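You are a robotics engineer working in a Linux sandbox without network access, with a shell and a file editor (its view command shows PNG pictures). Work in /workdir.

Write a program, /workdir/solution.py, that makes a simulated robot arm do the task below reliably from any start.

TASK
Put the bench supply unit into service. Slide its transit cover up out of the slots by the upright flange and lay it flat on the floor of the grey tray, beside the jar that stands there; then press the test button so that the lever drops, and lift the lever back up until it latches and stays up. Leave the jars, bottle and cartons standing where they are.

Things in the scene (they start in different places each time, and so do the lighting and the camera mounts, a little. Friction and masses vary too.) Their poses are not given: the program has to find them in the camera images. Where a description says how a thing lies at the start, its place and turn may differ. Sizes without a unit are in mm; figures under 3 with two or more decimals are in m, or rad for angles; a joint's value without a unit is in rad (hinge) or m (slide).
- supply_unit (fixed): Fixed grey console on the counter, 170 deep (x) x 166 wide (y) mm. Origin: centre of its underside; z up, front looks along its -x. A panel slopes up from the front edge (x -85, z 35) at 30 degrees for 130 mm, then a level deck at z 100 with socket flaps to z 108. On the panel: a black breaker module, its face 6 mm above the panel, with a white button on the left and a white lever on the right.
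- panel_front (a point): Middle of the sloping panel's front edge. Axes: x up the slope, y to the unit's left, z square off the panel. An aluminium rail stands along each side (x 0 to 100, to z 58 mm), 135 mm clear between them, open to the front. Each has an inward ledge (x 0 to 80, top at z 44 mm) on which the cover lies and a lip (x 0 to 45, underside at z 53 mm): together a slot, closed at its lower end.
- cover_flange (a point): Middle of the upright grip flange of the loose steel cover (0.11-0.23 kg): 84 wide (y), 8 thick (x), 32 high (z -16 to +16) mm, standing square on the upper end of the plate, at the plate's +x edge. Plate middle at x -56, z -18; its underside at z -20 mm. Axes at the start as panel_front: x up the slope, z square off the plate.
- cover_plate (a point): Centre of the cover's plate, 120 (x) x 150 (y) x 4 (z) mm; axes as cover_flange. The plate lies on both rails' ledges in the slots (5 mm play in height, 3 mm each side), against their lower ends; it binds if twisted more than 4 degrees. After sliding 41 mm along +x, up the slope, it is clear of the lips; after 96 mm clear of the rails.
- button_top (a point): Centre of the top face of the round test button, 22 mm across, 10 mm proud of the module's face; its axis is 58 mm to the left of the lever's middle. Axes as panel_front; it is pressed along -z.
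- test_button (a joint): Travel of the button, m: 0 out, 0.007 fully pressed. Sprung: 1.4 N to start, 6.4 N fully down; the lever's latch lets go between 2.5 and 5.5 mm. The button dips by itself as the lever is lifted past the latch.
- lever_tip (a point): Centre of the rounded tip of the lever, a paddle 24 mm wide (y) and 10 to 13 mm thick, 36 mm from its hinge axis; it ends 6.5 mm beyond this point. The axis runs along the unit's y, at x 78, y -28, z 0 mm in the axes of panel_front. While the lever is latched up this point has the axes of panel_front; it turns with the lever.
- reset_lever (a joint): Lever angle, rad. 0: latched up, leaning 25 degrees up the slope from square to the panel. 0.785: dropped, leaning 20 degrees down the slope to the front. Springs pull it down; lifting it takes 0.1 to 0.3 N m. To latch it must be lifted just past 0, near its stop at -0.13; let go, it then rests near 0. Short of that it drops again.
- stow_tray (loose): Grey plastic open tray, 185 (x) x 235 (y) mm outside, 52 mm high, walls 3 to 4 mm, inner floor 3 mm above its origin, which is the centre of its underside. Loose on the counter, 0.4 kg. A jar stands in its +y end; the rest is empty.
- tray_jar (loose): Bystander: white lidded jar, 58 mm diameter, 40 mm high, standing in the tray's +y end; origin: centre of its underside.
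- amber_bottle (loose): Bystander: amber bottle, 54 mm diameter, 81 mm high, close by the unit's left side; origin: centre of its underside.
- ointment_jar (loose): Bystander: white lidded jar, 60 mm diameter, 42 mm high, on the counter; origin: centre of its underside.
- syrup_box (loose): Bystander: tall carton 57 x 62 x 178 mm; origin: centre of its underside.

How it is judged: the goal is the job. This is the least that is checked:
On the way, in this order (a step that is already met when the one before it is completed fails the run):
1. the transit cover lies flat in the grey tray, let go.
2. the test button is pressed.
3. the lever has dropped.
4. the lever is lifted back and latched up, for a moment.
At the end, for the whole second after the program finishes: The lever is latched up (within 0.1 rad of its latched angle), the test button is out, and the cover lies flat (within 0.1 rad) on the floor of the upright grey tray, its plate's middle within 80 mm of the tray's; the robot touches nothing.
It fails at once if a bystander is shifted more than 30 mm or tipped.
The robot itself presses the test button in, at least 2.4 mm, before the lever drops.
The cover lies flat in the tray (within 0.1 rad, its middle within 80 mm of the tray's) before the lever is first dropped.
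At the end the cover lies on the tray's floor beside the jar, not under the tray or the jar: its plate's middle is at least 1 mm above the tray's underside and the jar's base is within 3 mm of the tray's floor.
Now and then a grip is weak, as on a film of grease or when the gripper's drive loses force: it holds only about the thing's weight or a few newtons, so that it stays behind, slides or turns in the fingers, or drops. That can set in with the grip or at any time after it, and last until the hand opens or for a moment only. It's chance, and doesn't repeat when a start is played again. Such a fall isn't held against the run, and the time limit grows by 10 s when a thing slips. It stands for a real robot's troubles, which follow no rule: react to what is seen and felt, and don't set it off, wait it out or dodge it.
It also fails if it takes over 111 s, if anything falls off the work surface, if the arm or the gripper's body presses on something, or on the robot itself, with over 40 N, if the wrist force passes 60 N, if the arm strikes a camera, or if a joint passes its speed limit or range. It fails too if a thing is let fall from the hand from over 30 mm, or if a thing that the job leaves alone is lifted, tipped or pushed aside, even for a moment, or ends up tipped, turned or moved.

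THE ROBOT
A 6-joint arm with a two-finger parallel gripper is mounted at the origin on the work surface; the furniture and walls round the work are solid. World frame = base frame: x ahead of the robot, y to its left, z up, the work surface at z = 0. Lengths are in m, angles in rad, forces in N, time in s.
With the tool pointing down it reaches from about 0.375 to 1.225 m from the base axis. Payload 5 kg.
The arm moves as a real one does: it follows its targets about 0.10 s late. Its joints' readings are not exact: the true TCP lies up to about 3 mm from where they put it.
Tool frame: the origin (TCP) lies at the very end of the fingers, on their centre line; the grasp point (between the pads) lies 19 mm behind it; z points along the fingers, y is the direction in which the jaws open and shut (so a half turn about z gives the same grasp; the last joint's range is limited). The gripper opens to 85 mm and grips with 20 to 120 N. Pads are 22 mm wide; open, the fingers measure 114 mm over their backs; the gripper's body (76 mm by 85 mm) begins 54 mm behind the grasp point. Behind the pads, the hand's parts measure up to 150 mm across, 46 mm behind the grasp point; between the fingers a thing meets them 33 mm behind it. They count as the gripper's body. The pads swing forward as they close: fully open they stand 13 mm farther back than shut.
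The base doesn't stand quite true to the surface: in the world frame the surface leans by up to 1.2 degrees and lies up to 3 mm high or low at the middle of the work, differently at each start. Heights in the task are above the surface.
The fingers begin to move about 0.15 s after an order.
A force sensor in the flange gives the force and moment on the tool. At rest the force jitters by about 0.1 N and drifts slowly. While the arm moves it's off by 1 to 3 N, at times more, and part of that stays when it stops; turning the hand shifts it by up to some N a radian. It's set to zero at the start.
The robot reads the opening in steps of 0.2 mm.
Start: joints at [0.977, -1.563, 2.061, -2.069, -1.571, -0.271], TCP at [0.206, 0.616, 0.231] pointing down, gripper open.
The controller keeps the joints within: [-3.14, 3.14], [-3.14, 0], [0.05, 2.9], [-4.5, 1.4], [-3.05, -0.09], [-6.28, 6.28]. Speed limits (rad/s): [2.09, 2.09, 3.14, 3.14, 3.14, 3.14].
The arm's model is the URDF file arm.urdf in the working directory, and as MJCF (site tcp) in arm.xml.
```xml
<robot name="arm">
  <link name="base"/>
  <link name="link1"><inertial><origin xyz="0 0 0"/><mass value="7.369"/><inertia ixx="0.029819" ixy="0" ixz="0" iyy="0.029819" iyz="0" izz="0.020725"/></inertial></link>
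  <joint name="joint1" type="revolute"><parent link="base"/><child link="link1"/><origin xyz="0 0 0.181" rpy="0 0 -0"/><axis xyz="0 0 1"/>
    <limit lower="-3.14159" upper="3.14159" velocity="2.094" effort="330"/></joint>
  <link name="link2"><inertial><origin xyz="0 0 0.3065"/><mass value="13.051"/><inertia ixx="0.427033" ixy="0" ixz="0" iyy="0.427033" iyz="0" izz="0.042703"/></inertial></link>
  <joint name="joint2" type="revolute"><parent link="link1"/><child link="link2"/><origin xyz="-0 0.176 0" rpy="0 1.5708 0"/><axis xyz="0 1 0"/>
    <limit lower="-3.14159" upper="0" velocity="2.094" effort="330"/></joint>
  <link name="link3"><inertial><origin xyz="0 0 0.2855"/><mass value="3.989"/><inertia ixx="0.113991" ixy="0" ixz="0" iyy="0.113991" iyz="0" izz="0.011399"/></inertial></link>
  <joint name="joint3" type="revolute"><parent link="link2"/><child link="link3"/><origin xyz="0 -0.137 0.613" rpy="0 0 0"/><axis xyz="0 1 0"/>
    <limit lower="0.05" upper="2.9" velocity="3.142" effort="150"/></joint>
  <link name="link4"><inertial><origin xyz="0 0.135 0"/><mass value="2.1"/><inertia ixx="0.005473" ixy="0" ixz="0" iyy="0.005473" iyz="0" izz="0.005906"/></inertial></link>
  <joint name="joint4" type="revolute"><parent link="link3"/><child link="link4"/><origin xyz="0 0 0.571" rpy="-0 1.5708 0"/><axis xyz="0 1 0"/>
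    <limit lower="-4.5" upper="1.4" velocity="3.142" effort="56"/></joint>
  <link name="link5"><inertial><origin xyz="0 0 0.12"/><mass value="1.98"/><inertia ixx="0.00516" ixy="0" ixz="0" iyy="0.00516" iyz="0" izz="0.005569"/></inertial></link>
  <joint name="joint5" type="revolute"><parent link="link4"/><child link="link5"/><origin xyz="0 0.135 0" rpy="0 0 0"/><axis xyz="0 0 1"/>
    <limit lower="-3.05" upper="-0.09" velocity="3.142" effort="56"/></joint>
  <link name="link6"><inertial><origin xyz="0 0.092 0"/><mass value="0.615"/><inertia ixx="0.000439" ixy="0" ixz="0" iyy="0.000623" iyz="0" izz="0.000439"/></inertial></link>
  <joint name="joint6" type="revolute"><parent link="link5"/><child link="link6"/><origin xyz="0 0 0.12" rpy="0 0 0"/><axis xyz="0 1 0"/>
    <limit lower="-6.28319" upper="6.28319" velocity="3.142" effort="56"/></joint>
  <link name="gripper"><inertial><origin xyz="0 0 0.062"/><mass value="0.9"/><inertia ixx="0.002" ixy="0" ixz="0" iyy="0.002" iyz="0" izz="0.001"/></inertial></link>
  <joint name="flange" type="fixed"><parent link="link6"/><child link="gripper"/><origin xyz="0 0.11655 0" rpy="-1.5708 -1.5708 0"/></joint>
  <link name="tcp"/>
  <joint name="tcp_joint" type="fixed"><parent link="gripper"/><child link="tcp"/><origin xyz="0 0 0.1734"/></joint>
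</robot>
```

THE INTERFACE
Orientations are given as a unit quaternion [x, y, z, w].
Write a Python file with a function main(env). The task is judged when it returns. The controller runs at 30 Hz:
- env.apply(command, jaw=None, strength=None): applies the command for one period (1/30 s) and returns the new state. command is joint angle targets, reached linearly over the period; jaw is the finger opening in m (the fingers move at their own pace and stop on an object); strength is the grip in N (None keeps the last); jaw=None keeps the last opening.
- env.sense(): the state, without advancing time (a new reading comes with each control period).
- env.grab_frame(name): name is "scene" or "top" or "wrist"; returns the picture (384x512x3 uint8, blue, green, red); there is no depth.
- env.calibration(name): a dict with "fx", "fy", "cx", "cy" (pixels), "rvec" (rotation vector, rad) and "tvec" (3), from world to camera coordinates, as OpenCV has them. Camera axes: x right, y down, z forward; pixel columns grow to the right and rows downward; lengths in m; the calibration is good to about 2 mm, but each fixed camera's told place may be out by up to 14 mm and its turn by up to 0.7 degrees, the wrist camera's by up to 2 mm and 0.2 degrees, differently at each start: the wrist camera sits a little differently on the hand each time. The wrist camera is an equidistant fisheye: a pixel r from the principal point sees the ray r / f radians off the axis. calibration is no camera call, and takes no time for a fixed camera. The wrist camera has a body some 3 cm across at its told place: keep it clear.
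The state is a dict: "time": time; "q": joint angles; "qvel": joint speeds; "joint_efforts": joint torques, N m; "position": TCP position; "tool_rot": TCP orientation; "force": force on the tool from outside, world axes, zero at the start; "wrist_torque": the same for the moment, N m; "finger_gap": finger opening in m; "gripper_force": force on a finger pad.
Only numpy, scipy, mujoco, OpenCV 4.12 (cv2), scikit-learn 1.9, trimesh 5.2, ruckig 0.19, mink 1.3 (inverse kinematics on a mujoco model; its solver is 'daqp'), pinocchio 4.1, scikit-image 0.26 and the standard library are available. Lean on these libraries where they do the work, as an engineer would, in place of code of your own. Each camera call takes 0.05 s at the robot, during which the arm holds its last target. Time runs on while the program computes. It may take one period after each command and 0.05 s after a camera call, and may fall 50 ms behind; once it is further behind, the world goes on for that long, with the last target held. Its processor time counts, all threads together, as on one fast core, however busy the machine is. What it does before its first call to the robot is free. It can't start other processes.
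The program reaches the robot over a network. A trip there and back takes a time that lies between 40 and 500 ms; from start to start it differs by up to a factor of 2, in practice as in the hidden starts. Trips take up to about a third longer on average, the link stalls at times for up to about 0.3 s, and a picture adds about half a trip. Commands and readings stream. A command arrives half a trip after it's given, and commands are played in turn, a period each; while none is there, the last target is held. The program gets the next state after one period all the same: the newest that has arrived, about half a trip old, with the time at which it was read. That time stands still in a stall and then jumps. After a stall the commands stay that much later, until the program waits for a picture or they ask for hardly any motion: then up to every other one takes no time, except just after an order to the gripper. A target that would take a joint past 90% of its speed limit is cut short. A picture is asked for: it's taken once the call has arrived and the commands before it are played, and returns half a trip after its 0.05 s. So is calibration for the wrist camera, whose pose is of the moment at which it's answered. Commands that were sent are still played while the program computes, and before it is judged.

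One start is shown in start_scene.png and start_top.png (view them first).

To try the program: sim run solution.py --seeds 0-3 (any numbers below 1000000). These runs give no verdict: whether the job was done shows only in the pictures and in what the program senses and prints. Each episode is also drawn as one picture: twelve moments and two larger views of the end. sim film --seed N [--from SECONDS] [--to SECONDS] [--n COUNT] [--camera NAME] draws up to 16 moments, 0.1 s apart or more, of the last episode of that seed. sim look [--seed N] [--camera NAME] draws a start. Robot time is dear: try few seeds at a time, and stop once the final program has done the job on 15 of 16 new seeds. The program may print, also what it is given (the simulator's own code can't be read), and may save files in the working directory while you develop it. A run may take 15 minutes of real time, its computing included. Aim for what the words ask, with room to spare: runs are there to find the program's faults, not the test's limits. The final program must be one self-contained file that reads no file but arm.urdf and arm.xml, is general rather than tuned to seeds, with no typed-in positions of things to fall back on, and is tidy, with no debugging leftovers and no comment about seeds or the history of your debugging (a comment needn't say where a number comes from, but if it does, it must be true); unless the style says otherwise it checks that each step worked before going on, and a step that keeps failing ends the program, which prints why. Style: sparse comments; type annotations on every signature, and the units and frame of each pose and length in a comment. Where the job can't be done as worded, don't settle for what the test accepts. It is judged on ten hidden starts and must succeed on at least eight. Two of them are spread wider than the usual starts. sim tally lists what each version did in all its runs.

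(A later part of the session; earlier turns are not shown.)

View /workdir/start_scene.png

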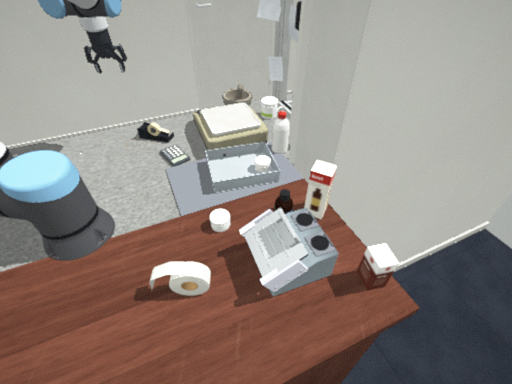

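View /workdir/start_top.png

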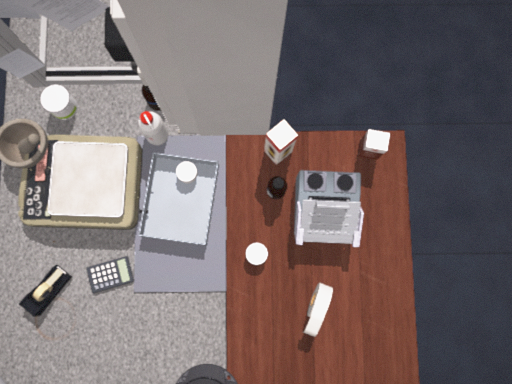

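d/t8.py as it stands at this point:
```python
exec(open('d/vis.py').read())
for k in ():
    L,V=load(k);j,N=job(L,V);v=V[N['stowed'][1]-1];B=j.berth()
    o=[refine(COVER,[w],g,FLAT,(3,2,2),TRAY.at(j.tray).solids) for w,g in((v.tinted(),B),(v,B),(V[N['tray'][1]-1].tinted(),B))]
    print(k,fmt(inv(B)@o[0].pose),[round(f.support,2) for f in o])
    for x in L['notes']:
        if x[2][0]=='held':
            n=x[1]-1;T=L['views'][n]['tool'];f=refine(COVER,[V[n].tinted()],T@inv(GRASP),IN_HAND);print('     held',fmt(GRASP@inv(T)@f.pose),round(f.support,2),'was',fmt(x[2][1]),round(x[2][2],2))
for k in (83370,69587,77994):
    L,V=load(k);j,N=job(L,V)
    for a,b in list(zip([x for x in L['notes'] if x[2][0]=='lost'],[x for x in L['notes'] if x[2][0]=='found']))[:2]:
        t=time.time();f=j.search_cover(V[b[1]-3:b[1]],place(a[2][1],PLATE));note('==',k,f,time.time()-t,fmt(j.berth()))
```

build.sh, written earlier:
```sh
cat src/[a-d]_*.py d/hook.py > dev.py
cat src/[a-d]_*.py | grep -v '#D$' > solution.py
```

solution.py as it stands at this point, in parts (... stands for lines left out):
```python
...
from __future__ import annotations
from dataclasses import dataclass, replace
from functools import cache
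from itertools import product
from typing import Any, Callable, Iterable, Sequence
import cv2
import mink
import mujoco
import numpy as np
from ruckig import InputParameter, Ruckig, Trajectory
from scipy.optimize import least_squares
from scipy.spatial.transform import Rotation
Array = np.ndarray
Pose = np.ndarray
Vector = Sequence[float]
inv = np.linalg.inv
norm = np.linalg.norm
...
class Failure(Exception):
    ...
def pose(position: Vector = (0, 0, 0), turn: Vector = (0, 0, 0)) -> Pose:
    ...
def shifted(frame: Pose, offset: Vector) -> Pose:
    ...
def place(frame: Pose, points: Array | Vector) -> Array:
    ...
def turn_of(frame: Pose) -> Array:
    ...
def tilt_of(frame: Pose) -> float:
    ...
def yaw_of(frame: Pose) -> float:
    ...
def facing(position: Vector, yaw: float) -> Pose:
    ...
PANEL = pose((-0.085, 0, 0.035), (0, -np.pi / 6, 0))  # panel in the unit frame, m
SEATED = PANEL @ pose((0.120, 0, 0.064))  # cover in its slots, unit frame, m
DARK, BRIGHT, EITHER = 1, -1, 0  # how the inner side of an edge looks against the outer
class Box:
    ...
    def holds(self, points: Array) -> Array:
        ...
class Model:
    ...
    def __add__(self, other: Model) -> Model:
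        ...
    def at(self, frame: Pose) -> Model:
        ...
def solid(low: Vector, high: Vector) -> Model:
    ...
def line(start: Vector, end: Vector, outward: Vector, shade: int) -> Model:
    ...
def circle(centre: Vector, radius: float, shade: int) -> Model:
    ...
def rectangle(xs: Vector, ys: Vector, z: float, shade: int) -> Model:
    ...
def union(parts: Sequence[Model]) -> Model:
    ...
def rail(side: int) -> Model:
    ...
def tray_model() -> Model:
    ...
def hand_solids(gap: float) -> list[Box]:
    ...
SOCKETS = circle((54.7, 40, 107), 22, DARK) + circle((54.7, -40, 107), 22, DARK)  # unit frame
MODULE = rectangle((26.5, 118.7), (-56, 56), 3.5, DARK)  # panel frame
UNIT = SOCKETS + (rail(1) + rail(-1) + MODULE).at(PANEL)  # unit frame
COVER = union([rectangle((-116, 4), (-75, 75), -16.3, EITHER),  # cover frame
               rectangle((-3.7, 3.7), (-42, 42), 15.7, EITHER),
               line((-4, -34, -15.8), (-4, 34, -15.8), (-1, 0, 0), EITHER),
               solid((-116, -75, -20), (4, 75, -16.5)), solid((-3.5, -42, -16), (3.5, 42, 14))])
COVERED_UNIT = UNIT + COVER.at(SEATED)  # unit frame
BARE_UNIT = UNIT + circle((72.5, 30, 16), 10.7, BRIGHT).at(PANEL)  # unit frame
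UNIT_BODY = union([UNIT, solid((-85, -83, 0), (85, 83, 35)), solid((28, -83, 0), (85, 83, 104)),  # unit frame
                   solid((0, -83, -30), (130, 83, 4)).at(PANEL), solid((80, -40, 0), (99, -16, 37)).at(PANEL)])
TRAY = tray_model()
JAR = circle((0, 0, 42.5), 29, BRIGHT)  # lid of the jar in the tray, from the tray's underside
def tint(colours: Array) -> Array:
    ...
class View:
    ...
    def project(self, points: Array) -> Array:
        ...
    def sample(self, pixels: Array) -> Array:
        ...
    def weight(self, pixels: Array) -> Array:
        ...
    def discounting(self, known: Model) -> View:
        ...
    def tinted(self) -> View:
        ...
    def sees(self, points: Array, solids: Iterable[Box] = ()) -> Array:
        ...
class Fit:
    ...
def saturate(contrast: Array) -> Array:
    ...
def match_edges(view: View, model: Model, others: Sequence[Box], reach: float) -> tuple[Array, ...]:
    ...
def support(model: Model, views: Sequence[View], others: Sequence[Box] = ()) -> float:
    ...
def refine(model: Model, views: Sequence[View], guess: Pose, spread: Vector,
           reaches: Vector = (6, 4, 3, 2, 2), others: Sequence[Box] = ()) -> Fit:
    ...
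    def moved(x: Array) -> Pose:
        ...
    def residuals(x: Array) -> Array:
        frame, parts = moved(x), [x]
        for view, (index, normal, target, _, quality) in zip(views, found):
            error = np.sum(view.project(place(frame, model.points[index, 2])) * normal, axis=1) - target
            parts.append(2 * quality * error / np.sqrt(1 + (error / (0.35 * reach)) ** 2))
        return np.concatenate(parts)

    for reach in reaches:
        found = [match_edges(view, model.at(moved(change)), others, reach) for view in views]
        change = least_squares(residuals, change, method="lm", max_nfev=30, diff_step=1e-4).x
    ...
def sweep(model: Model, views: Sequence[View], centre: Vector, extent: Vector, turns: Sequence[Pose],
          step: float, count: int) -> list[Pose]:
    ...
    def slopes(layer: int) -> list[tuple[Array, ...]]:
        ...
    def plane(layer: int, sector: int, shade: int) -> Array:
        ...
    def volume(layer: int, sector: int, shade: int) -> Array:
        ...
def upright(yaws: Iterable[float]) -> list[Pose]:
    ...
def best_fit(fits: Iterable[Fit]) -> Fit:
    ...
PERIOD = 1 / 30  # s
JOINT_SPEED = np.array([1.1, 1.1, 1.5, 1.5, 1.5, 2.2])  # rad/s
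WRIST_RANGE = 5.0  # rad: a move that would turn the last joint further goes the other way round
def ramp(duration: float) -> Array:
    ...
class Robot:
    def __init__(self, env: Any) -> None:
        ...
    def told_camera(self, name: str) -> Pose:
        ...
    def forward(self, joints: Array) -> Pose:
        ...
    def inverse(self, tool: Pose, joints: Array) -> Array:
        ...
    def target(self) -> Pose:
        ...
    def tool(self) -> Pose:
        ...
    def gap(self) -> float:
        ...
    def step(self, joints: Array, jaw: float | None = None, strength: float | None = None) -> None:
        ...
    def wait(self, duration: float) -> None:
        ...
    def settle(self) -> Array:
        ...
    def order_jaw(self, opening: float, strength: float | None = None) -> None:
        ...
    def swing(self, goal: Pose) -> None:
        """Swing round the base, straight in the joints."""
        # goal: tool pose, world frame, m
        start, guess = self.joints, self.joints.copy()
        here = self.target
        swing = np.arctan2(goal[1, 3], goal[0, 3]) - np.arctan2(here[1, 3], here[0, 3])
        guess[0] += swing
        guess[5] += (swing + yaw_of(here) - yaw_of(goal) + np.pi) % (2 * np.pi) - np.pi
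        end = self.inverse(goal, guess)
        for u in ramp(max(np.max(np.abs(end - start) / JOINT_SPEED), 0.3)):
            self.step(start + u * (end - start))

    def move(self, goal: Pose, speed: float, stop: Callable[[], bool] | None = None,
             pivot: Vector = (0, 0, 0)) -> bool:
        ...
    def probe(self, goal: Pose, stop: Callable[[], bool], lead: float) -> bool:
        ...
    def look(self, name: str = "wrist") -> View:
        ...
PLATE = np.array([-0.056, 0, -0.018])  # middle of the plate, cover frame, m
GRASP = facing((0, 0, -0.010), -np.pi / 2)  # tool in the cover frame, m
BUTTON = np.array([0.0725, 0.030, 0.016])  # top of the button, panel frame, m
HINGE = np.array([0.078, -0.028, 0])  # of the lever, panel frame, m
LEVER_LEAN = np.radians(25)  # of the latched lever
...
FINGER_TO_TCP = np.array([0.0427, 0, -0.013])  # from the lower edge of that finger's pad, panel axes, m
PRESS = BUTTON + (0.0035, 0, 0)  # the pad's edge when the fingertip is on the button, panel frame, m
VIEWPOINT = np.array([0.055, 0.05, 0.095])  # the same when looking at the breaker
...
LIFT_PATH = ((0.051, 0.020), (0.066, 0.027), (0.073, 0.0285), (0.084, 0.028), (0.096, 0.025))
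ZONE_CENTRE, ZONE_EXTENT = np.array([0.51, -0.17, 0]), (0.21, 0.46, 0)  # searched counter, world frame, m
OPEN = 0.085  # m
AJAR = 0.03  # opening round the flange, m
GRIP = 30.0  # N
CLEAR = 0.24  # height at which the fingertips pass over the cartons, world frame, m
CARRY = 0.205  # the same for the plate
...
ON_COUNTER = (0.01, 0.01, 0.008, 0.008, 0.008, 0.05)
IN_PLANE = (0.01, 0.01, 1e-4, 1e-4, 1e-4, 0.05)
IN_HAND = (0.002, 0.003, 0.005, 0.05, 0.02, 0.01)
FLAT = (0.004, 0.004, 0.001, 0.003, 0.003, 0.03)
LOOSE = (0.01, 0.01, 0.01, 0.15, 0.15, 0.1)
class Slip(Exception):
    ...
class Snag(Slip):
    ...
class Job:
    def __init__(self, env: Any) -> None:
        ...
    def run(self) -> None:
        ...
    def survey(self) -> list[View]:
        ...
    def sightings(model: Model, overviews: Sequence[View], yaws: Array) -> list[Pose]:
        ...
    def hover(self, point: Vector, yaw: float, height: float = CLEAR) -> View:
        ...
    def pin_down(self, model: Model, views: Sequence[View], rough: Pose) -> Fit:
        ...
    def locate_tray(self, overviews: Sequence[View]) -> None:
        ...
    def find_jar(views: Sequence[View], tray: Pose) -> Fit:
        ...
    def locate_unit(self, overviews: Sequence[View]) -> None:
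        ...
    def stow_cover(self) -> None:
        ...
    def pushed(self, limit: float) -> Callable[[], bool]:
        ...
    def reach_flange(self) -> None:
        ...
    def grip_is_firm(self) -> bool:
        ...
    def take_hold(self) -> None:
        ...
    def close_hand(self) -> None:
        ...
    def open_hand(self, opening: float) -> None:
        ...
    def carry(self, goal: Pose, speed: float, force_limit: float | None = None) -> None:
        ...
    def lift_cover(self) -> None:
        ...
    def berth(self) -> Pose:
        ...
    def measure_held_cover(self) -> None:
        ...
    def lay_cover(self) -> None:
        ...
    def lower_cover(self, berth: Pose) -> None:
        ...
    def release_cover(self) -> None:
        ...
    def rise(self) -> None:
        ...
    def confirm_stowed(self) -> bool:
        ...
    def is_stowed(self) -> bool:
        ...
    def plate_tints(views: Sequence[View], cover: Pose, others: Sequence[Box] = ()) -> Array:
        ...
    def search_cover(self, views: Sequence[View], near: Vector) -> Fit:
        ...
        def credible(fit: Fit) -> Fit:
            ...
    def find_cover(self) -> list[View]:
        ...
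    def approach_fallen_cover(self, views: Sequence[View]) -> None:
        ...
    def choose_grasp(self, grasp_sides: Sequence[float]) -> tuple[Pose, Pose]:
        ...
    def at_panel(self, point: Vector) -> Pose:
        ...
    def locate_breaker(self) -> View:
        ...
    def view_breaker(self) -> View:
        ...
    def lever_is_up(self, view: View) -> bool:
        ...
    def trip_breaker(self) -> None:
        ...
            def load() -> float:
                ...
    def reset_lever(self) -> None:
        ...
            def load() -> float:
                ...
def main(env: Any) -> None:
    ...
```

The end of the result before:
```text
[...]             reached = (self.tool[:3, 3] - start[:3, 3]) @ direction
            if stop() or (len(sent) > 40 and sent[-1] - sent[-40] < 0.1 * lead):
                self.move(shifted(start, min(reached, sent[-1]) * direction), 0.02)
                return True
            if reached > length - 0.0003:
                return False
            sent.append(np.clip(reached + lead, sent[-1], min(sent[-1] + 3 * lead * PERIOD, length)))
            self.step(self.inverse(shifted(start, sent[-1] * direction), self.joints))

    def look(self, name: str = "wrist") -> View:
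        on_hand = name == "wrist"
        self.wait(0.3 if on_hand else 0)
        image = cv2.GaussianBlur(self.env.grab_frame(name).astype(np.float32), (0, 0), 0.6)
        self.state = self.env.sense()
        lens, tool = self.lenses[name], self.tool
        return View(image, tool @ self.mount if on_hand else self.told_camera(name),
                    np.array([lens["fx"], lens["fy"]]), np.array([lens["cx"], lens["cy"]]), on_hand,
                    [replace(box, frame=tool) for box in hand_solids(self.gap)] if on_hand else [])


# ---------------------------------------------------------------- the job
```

```bash
cd /workdir; sed -i 's/, max_nfev=30, diff_step=1e-4)/, max_nfev=30)/' src/b_vision.py; sed -i 's/        swing = np.arctan2/        arc = np.arctan2/; s/guess\[0\] += swing/guess[0] += arc/; s/(swing + yaw_of/(arc + yaw_of/' src/c_robot.py; sh build.sh; python d/t8.py | grep ==; sim run solution.py --seeds 200-207
```

```text
== 69587 [ 494.8 -375.9  135.2] [-0.78  7.6  -1.96] 0.85 2.708855390548706 [542.    7.4  29.4] [1.7000e-01 1.0000e-01 1.0223e+02]
== 77994 [ 563.4 -225.9   53.7] [-23.64  -0.46 -91.89] 0.83 3.2616827487945557 [ 459.  -368.6   26.3] [  -0.24   -0.27 -135.36]
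seed 200: ran (72.29 s, 2.39 s of it while the program computed)
  peaks (forces smoothed over 0.04 s; joint_speed as a share of its limit): {'wrist_N': 19.73, 'joint_speed': 0.53}
  printed:
    Done: the cover is in the tray and the lever is latched up
seed 201: ran (67.71 s, 2.17 s of it while the program computed)
  peaks (forces smoothed over 0.04 s; joint_speed as a share of its limit): {'wrist_N': 20.31, 'joint_speed': 0.65}
  printed:
    Done: the cover is in the tray and the lever is latched up
seed 202: ran (61.57 s, 2.17 s of it while the program computed)
  peaks (forces smoothed over 0.04 s; joint_speed as a share of its limit): {'wrist_N': 19.52, 'joint_speed': 0.65}
  printed:
    Done: the cover is in the tray and the lever is latched up
seed 203: ran (66.68 s, 2.19 s of it while the program computed)
  peaks (forces smoothed over 0.04 s; joint_speed as a share of its limit): {'wrist_N': 22.44, 'joint_speed': 0.53}
  printed:
    Done: the cover is in the tray and the lever is latched up
seed 204: ran (74.97 s, 2.16 s of it while the program computed)
  peaks (forces smoothed over 0.04 s; joint_speed as a share of its limit): {'wrist_N': 21.9, 'joint_speed': 0.64}
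  printed:
    The grip feels weak: gripping again
    The grip went weak: putting the cover back to grip again
    Done: the cover is in the tray and the lever is latched up
seed 205: ran (63.24 s, 2.24 s of it while the program computed)
  peaks (forces smoothed over 0.04 s; joint_speed as a share of its limit): {'wrist_N': 16.39, 'joint_speed': 0.53}
  printed:
    Done: the cover is in the tray and the lever is latched up
seed 206: ran (67.78 s, 2.19 s of it while the program computed)
  peaks (forces smoothed over 0.04 s; joint_speed as a share of its limit): {'wrist_N': 19.81, 'joint_speed': 0.53}
  printed:
    Done: the cover is in the tray and the lever is latched up
seed 207: ran (60.87 s, 2.12 s of it while the program computed)
  peaks (forces smoothed over 0.04 s; joint_speed as a share of its limit): {'wrist_N': 18.94, 'joint_speed': 0.69}
  printed:
    Done: the cover is in the tray and the lever is latched up
seed 200 drawn, picture: /workdir/pics/film_33_200.png
seed 201 drawn, picture: /workdir/pics/film_33_201.png
seed 202 drawn, picture: /workdir/pics/film_33_202.png
seed 203 drawn, picture: /workdir/pics/film_33_203.png
seed 204 drawn, picture: /workdir/pics/film_33_204.png
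seed 205 drawn, picture: /workdir/pics/film_33_205.png
seed 206 drawn, picture: /workdir/pics/film_33_206.png
seed 207 drawn, picture: /workdir/pics/film_33_207.png
8 run
```

```bash
cd /workdir; sim run solution.py --seeds 208-215; cat > d/ends.py <<'E'
import cv2,numpy as np,glob,sys
def g(s):
    im=cv2.imread(sorted(glob.glob(f'pics/film_*_{s}.png'))[-1])[675:]
    t=cv2.resize(cv2.imread(sys.argv[2]%s),(600,450))
    o=np.hstack([im[40:340,150:450],t[100:400,130:530],im[100:400,730:1130]]);cv2.putText(o,str(s),(5,20),0,.7,(0,255,255),2);return o
a=int(sys.argv[1]);im=[g(s) for s in range(a,a+8)]
cv2.imwrite(f'd/e{a}.png',np.vstack([np.hstack(im[i:i+2]) for i in range(0,8,2)]))
E
for s in $(seq 200 215); do f=$(sim look --seed $s --camera top | awk '{print $2}'); mv $f d/look_top_$s.png; done; python d/ends.py 200 d/look_top_%d.png; python d/ends.py 208 d/look_top_%d.png
```

View /workdir/d/e200.png

View /workdir/d/e208.png

```text
seed 208: ran (66.82 s, 2.23 s of it while the program computed)
  peaks (forces smoothed over 0.04 s; joint_speed as a share of its limit): {'wrist_N': 24.68, 'joint_speed': 0.72}
  printed:
    Done: the cover is in the tray and the lever is latched up
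seed 209: ran (68.72 s, 2.08 s of it while the program computed)
  peaks (forces smoothed over 0.04 s; joint_speed as a share of its limit): {'wrist_N': 19.96, 'joint_speed': 0.67}
  printed:
    Done: the cover is in the tray and the lever is latched up
seed 210: ran (72.91 s, 2.09 s of it while the program computed)
  peaks (forces smoothed over 0.04 s; joint_speed as a share of its limit): {'wrist_N': 24.2, 'joint_speed': 0.7}
  printed:
    The grip went weak: putting the cover back to grip again
    The grip feels weak: gripping again
    Done: the cover is in the tray and the lever is latched up
seed 211: ran (63.83 s, 2.22 s of it while the program computed)
  peaks (forces smoothed over 0.04 s; joint_speed as a share of its limit): {'wrist_N': 18.84, 'joint_speed': 0.66}
  printed:
    Done: the cover is in the tray and the lever is latched up
seed 212: ran (67.27 s, 2.12 s of it while the program computed)
  peaks (forces smoothed over 0.04 s; joint_speed as a share of its limit): {'wrist_N': 21.58, 'joint_speed': 0.7}
  printed:
    Done: the cover is in the tray and the lever is latched up
seed 213: ran (65.03 s, 2.2 s of it while the program computed)
  peaks (forces smoothed over 0.04 s; joint_speed as a share of its limit): {'wrist_N': 21.66, 'joint_speed': 0.69}
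  printed:
    Done: the cover is in the tray and the lever is latched up
seed 214: ran (71.75 s, 2.08 s of it while the program computed)
  peaks (forces smoothed over 0.04 s; joint_speed as a share of its limit): {'wrist_N': 19.06, 'joint_speed': 0.53}
  printed:
    Done: the cover is in the tray and the lever is latched up
seed 215: ran (63.23 s, 2.08 s of it while the program computed)
  peaks (forces smoothed over 0.04 s; joint_speed as a share of its limit): {'wrist_N': 21.21, 'joint_speed': 0.53}
  printed:
    Done: the cover is in the tray and the lever is latched up
seed 208 drawn, picture: /workdir/pics/film_41_208.png
seed 209 drawn, picture: /workdir/pics/film_41_209.png
seed 210 drawn, picture: /workdir/pics/film_41_210.png
seed 211 drawn, picture: /workdir/pics/film_41_211.png
seed 212 drawn, picture: /workdir/pics/film_41_212.png
seed 213 drawn, picture: /workdir/pics/film_41_213.png
seed 214 drawn, picture: /workdir/pics/film_41_214.png
seed 215 drawn, picture: /workdir/pics/film_41_215.png
8 run
```

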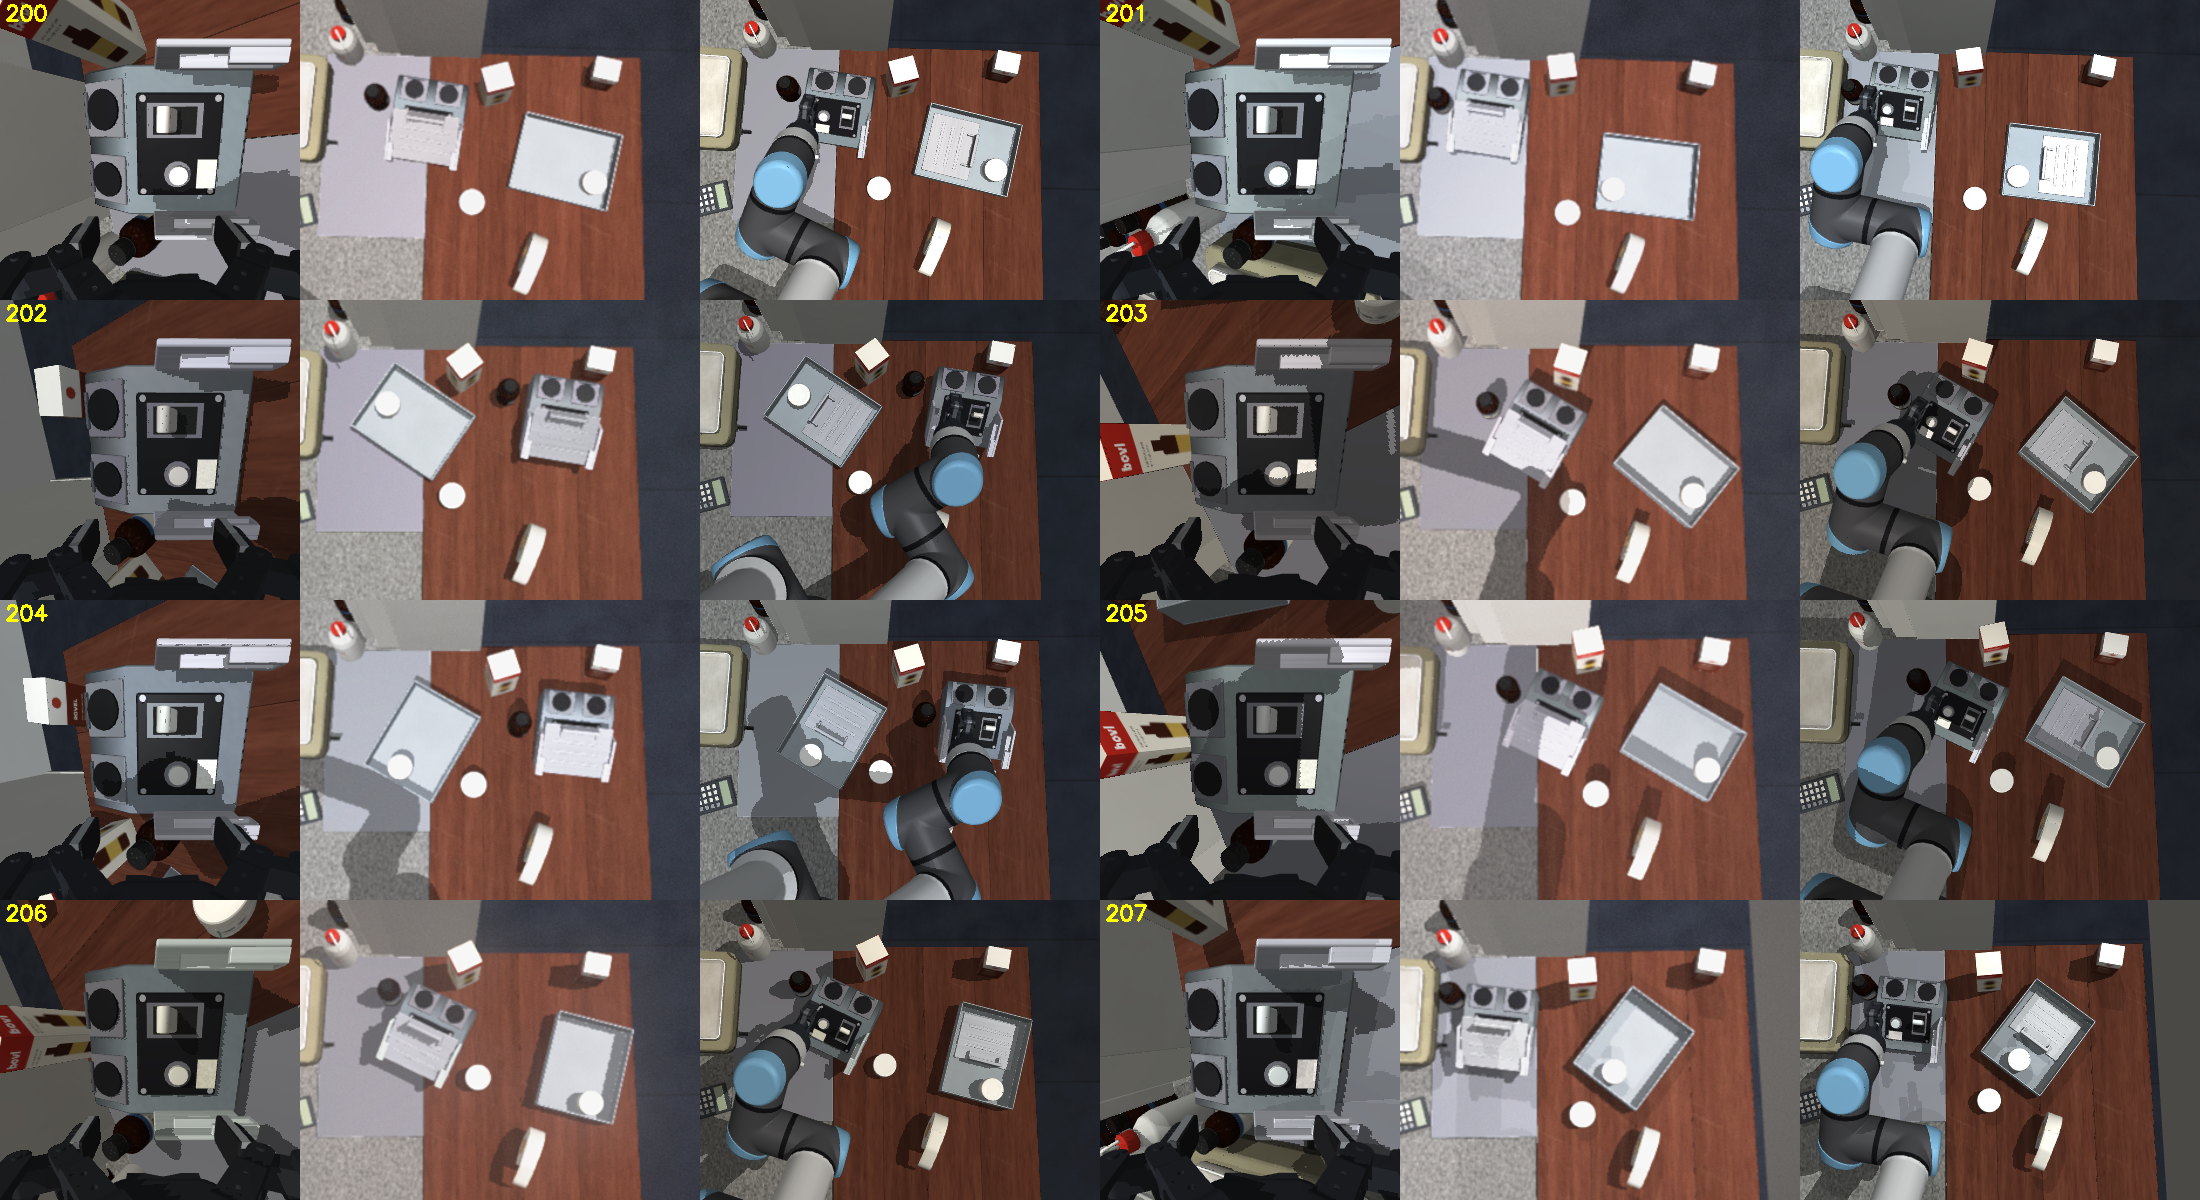

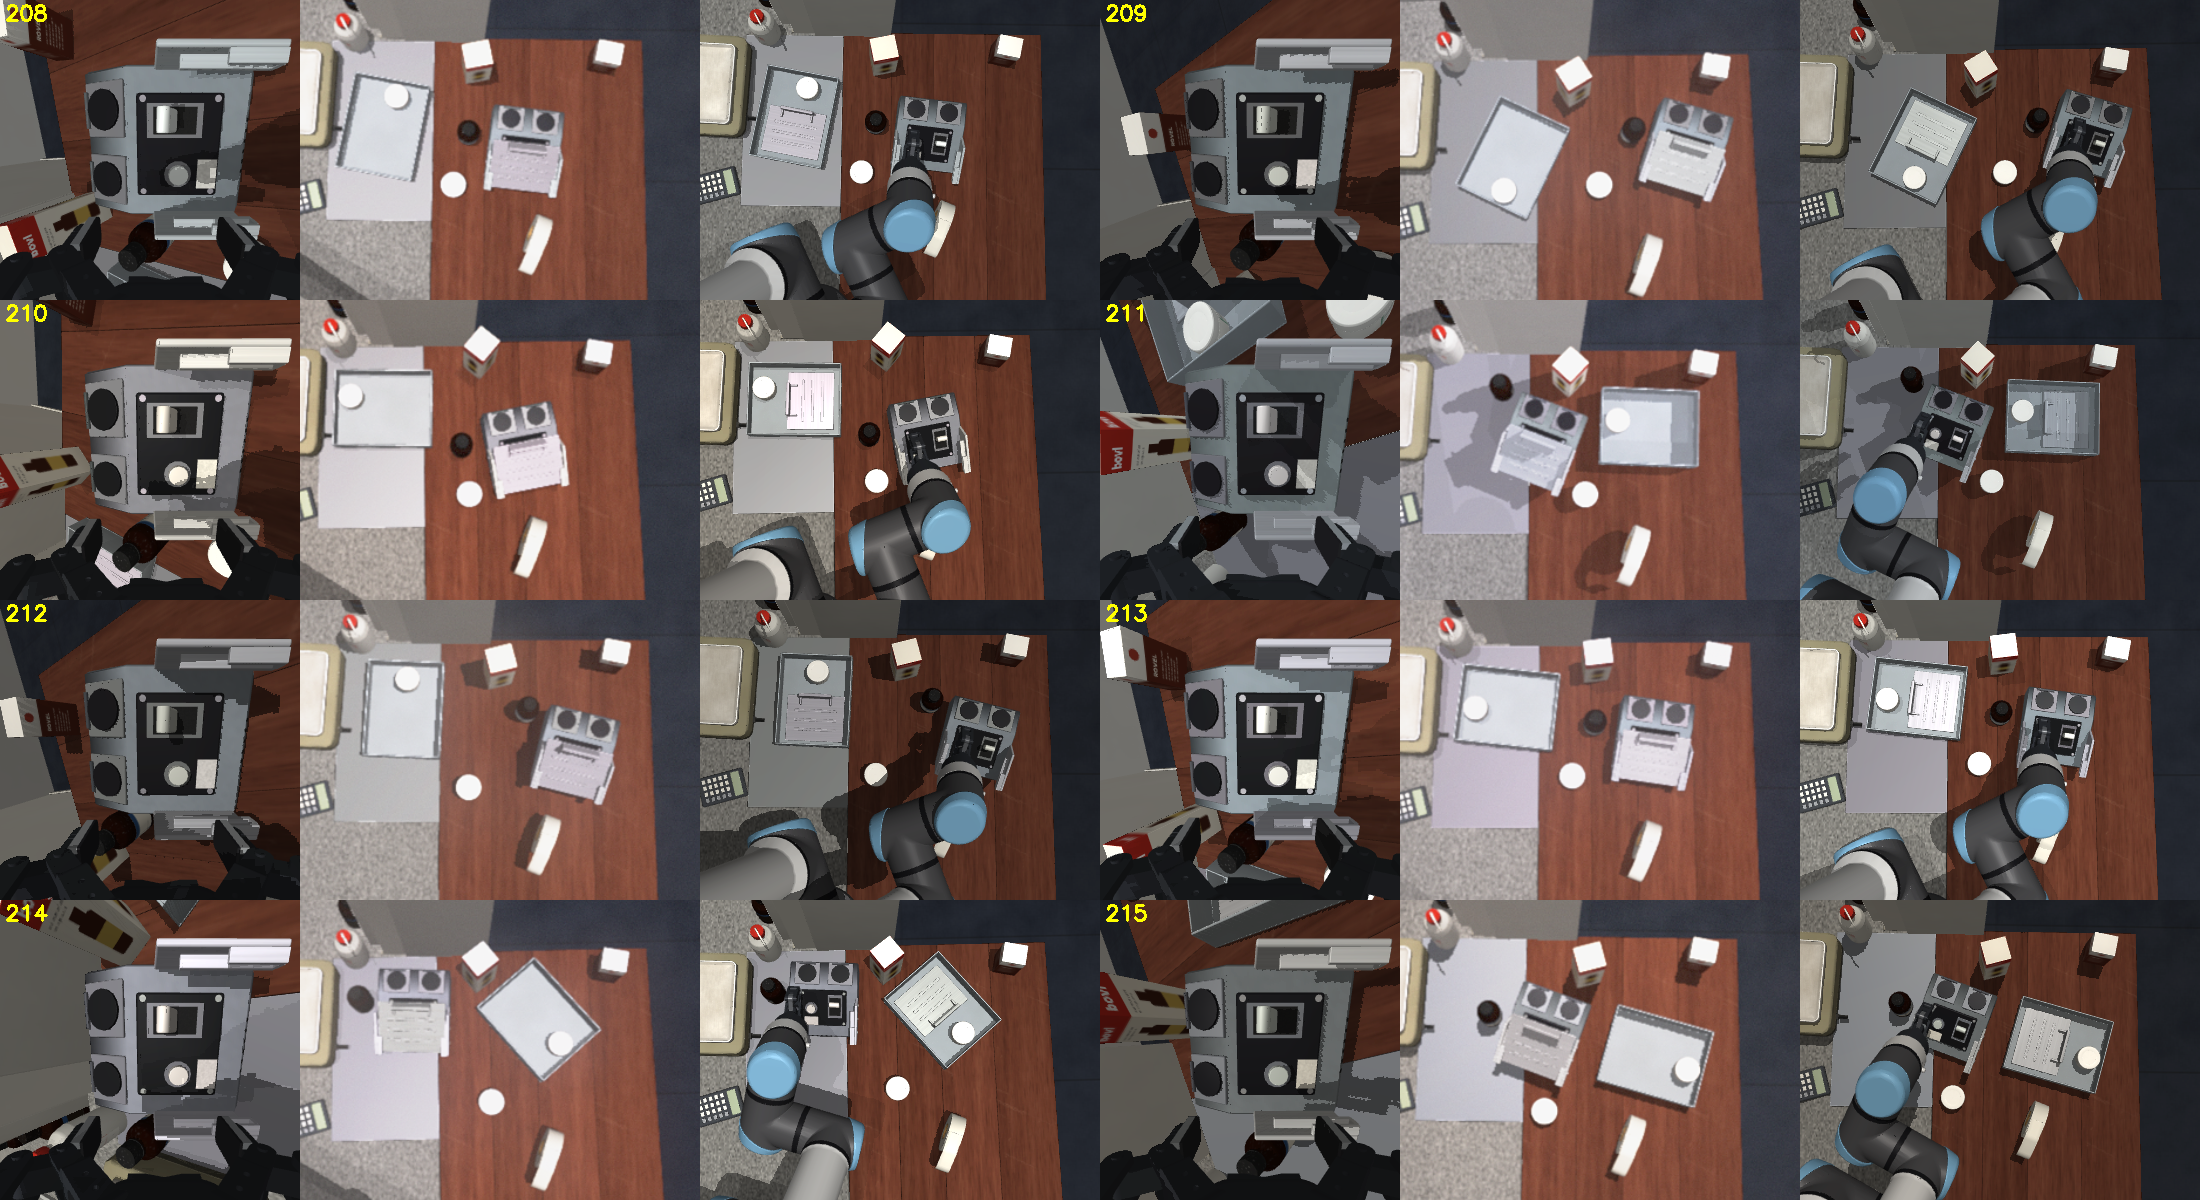

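```bash
cd /workdir; sim tally | tail -40; mkdir -p devel; mv p0.py p1.py p2.py base.py dev.py build.sh src d devel/; rm -rf __pycache__; ls; python - <<'E'
import ast
t=ast.parse(open('solution.py').read())
print([f.name for f in ast.walk(t) if isinstance(f,ast.FunctionDef) and (f.returns is None or any(a.annotation is None and a.arg!='self' for a in f.args.args))])
E
grep -niE "seed|debug|open\(|pickle|imwrite" solution.py
```

```text
version 1, p0.py: 1 runs, on seeds 0; peak wrist force 0 N, highest fall 0 mm, largest shift of a thing to be left alone 0 mm
version 2, p1.py: 1 runs, on seeds 0; peak wrist force 3 N, highest fall 0 mm, largest shift of a thing to be left alone 0 mm
version 3, p2.py: 1 runs, on seeds 0; peak wrist force 45 N, highest fall 0 mm, largest shift of a thing to be left alone 0 mm
version 4, dev.py: 2 runs, on seeds 1-2; peak wrist force 28 N, highest fall 0 mm, largest shift of a thing to be left alone 0 mm
version 5, dev.py: 4 runs, on seeds 3-6; peak wrist force 27 N, highest fall 1 mm, largest shift of a thing to be left alone 0 mm
version 6, dev.py: 3 runs, on seeds 5,7-8; peak wrist force 29 N, highest fall 0 mm, largest shift of a thing to be left alone 0 mm
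version 7, dev.py: 2 runs, on seeds 9-10; peak wrist force 9 N, highest fall 110 mm, largest shift of a thing to be left alone 0 mm
version 8, dev.py: 3 runs, on seeds 121,164,173; peak wrist force 38 N, highest fall 1 mm, largest shift of a thing to be left alone 10 mm
version 9, dev.py: 4 runs, on seeds 11,121,136,140; peak wrist force 21 N, highest fall 1 mm, largest shift of a thing to be left alone 0 mm
version 10, dev.py: 4 runs, on seeds 10,12-14; peak wrist force 22 N, highest fall 155 mm, largest shift of a thing to be left alone 0 mm
version 11, solution.py as it stands: 16 runs, on seeds 200-215; peak wrist force 25 N, highest fall 0 mm, largest shift of a thing to be left alone 0 mm
arm.urdf
arm.xml
devel
pics
solution.py
start_scene.png
start_top.png
[]
```

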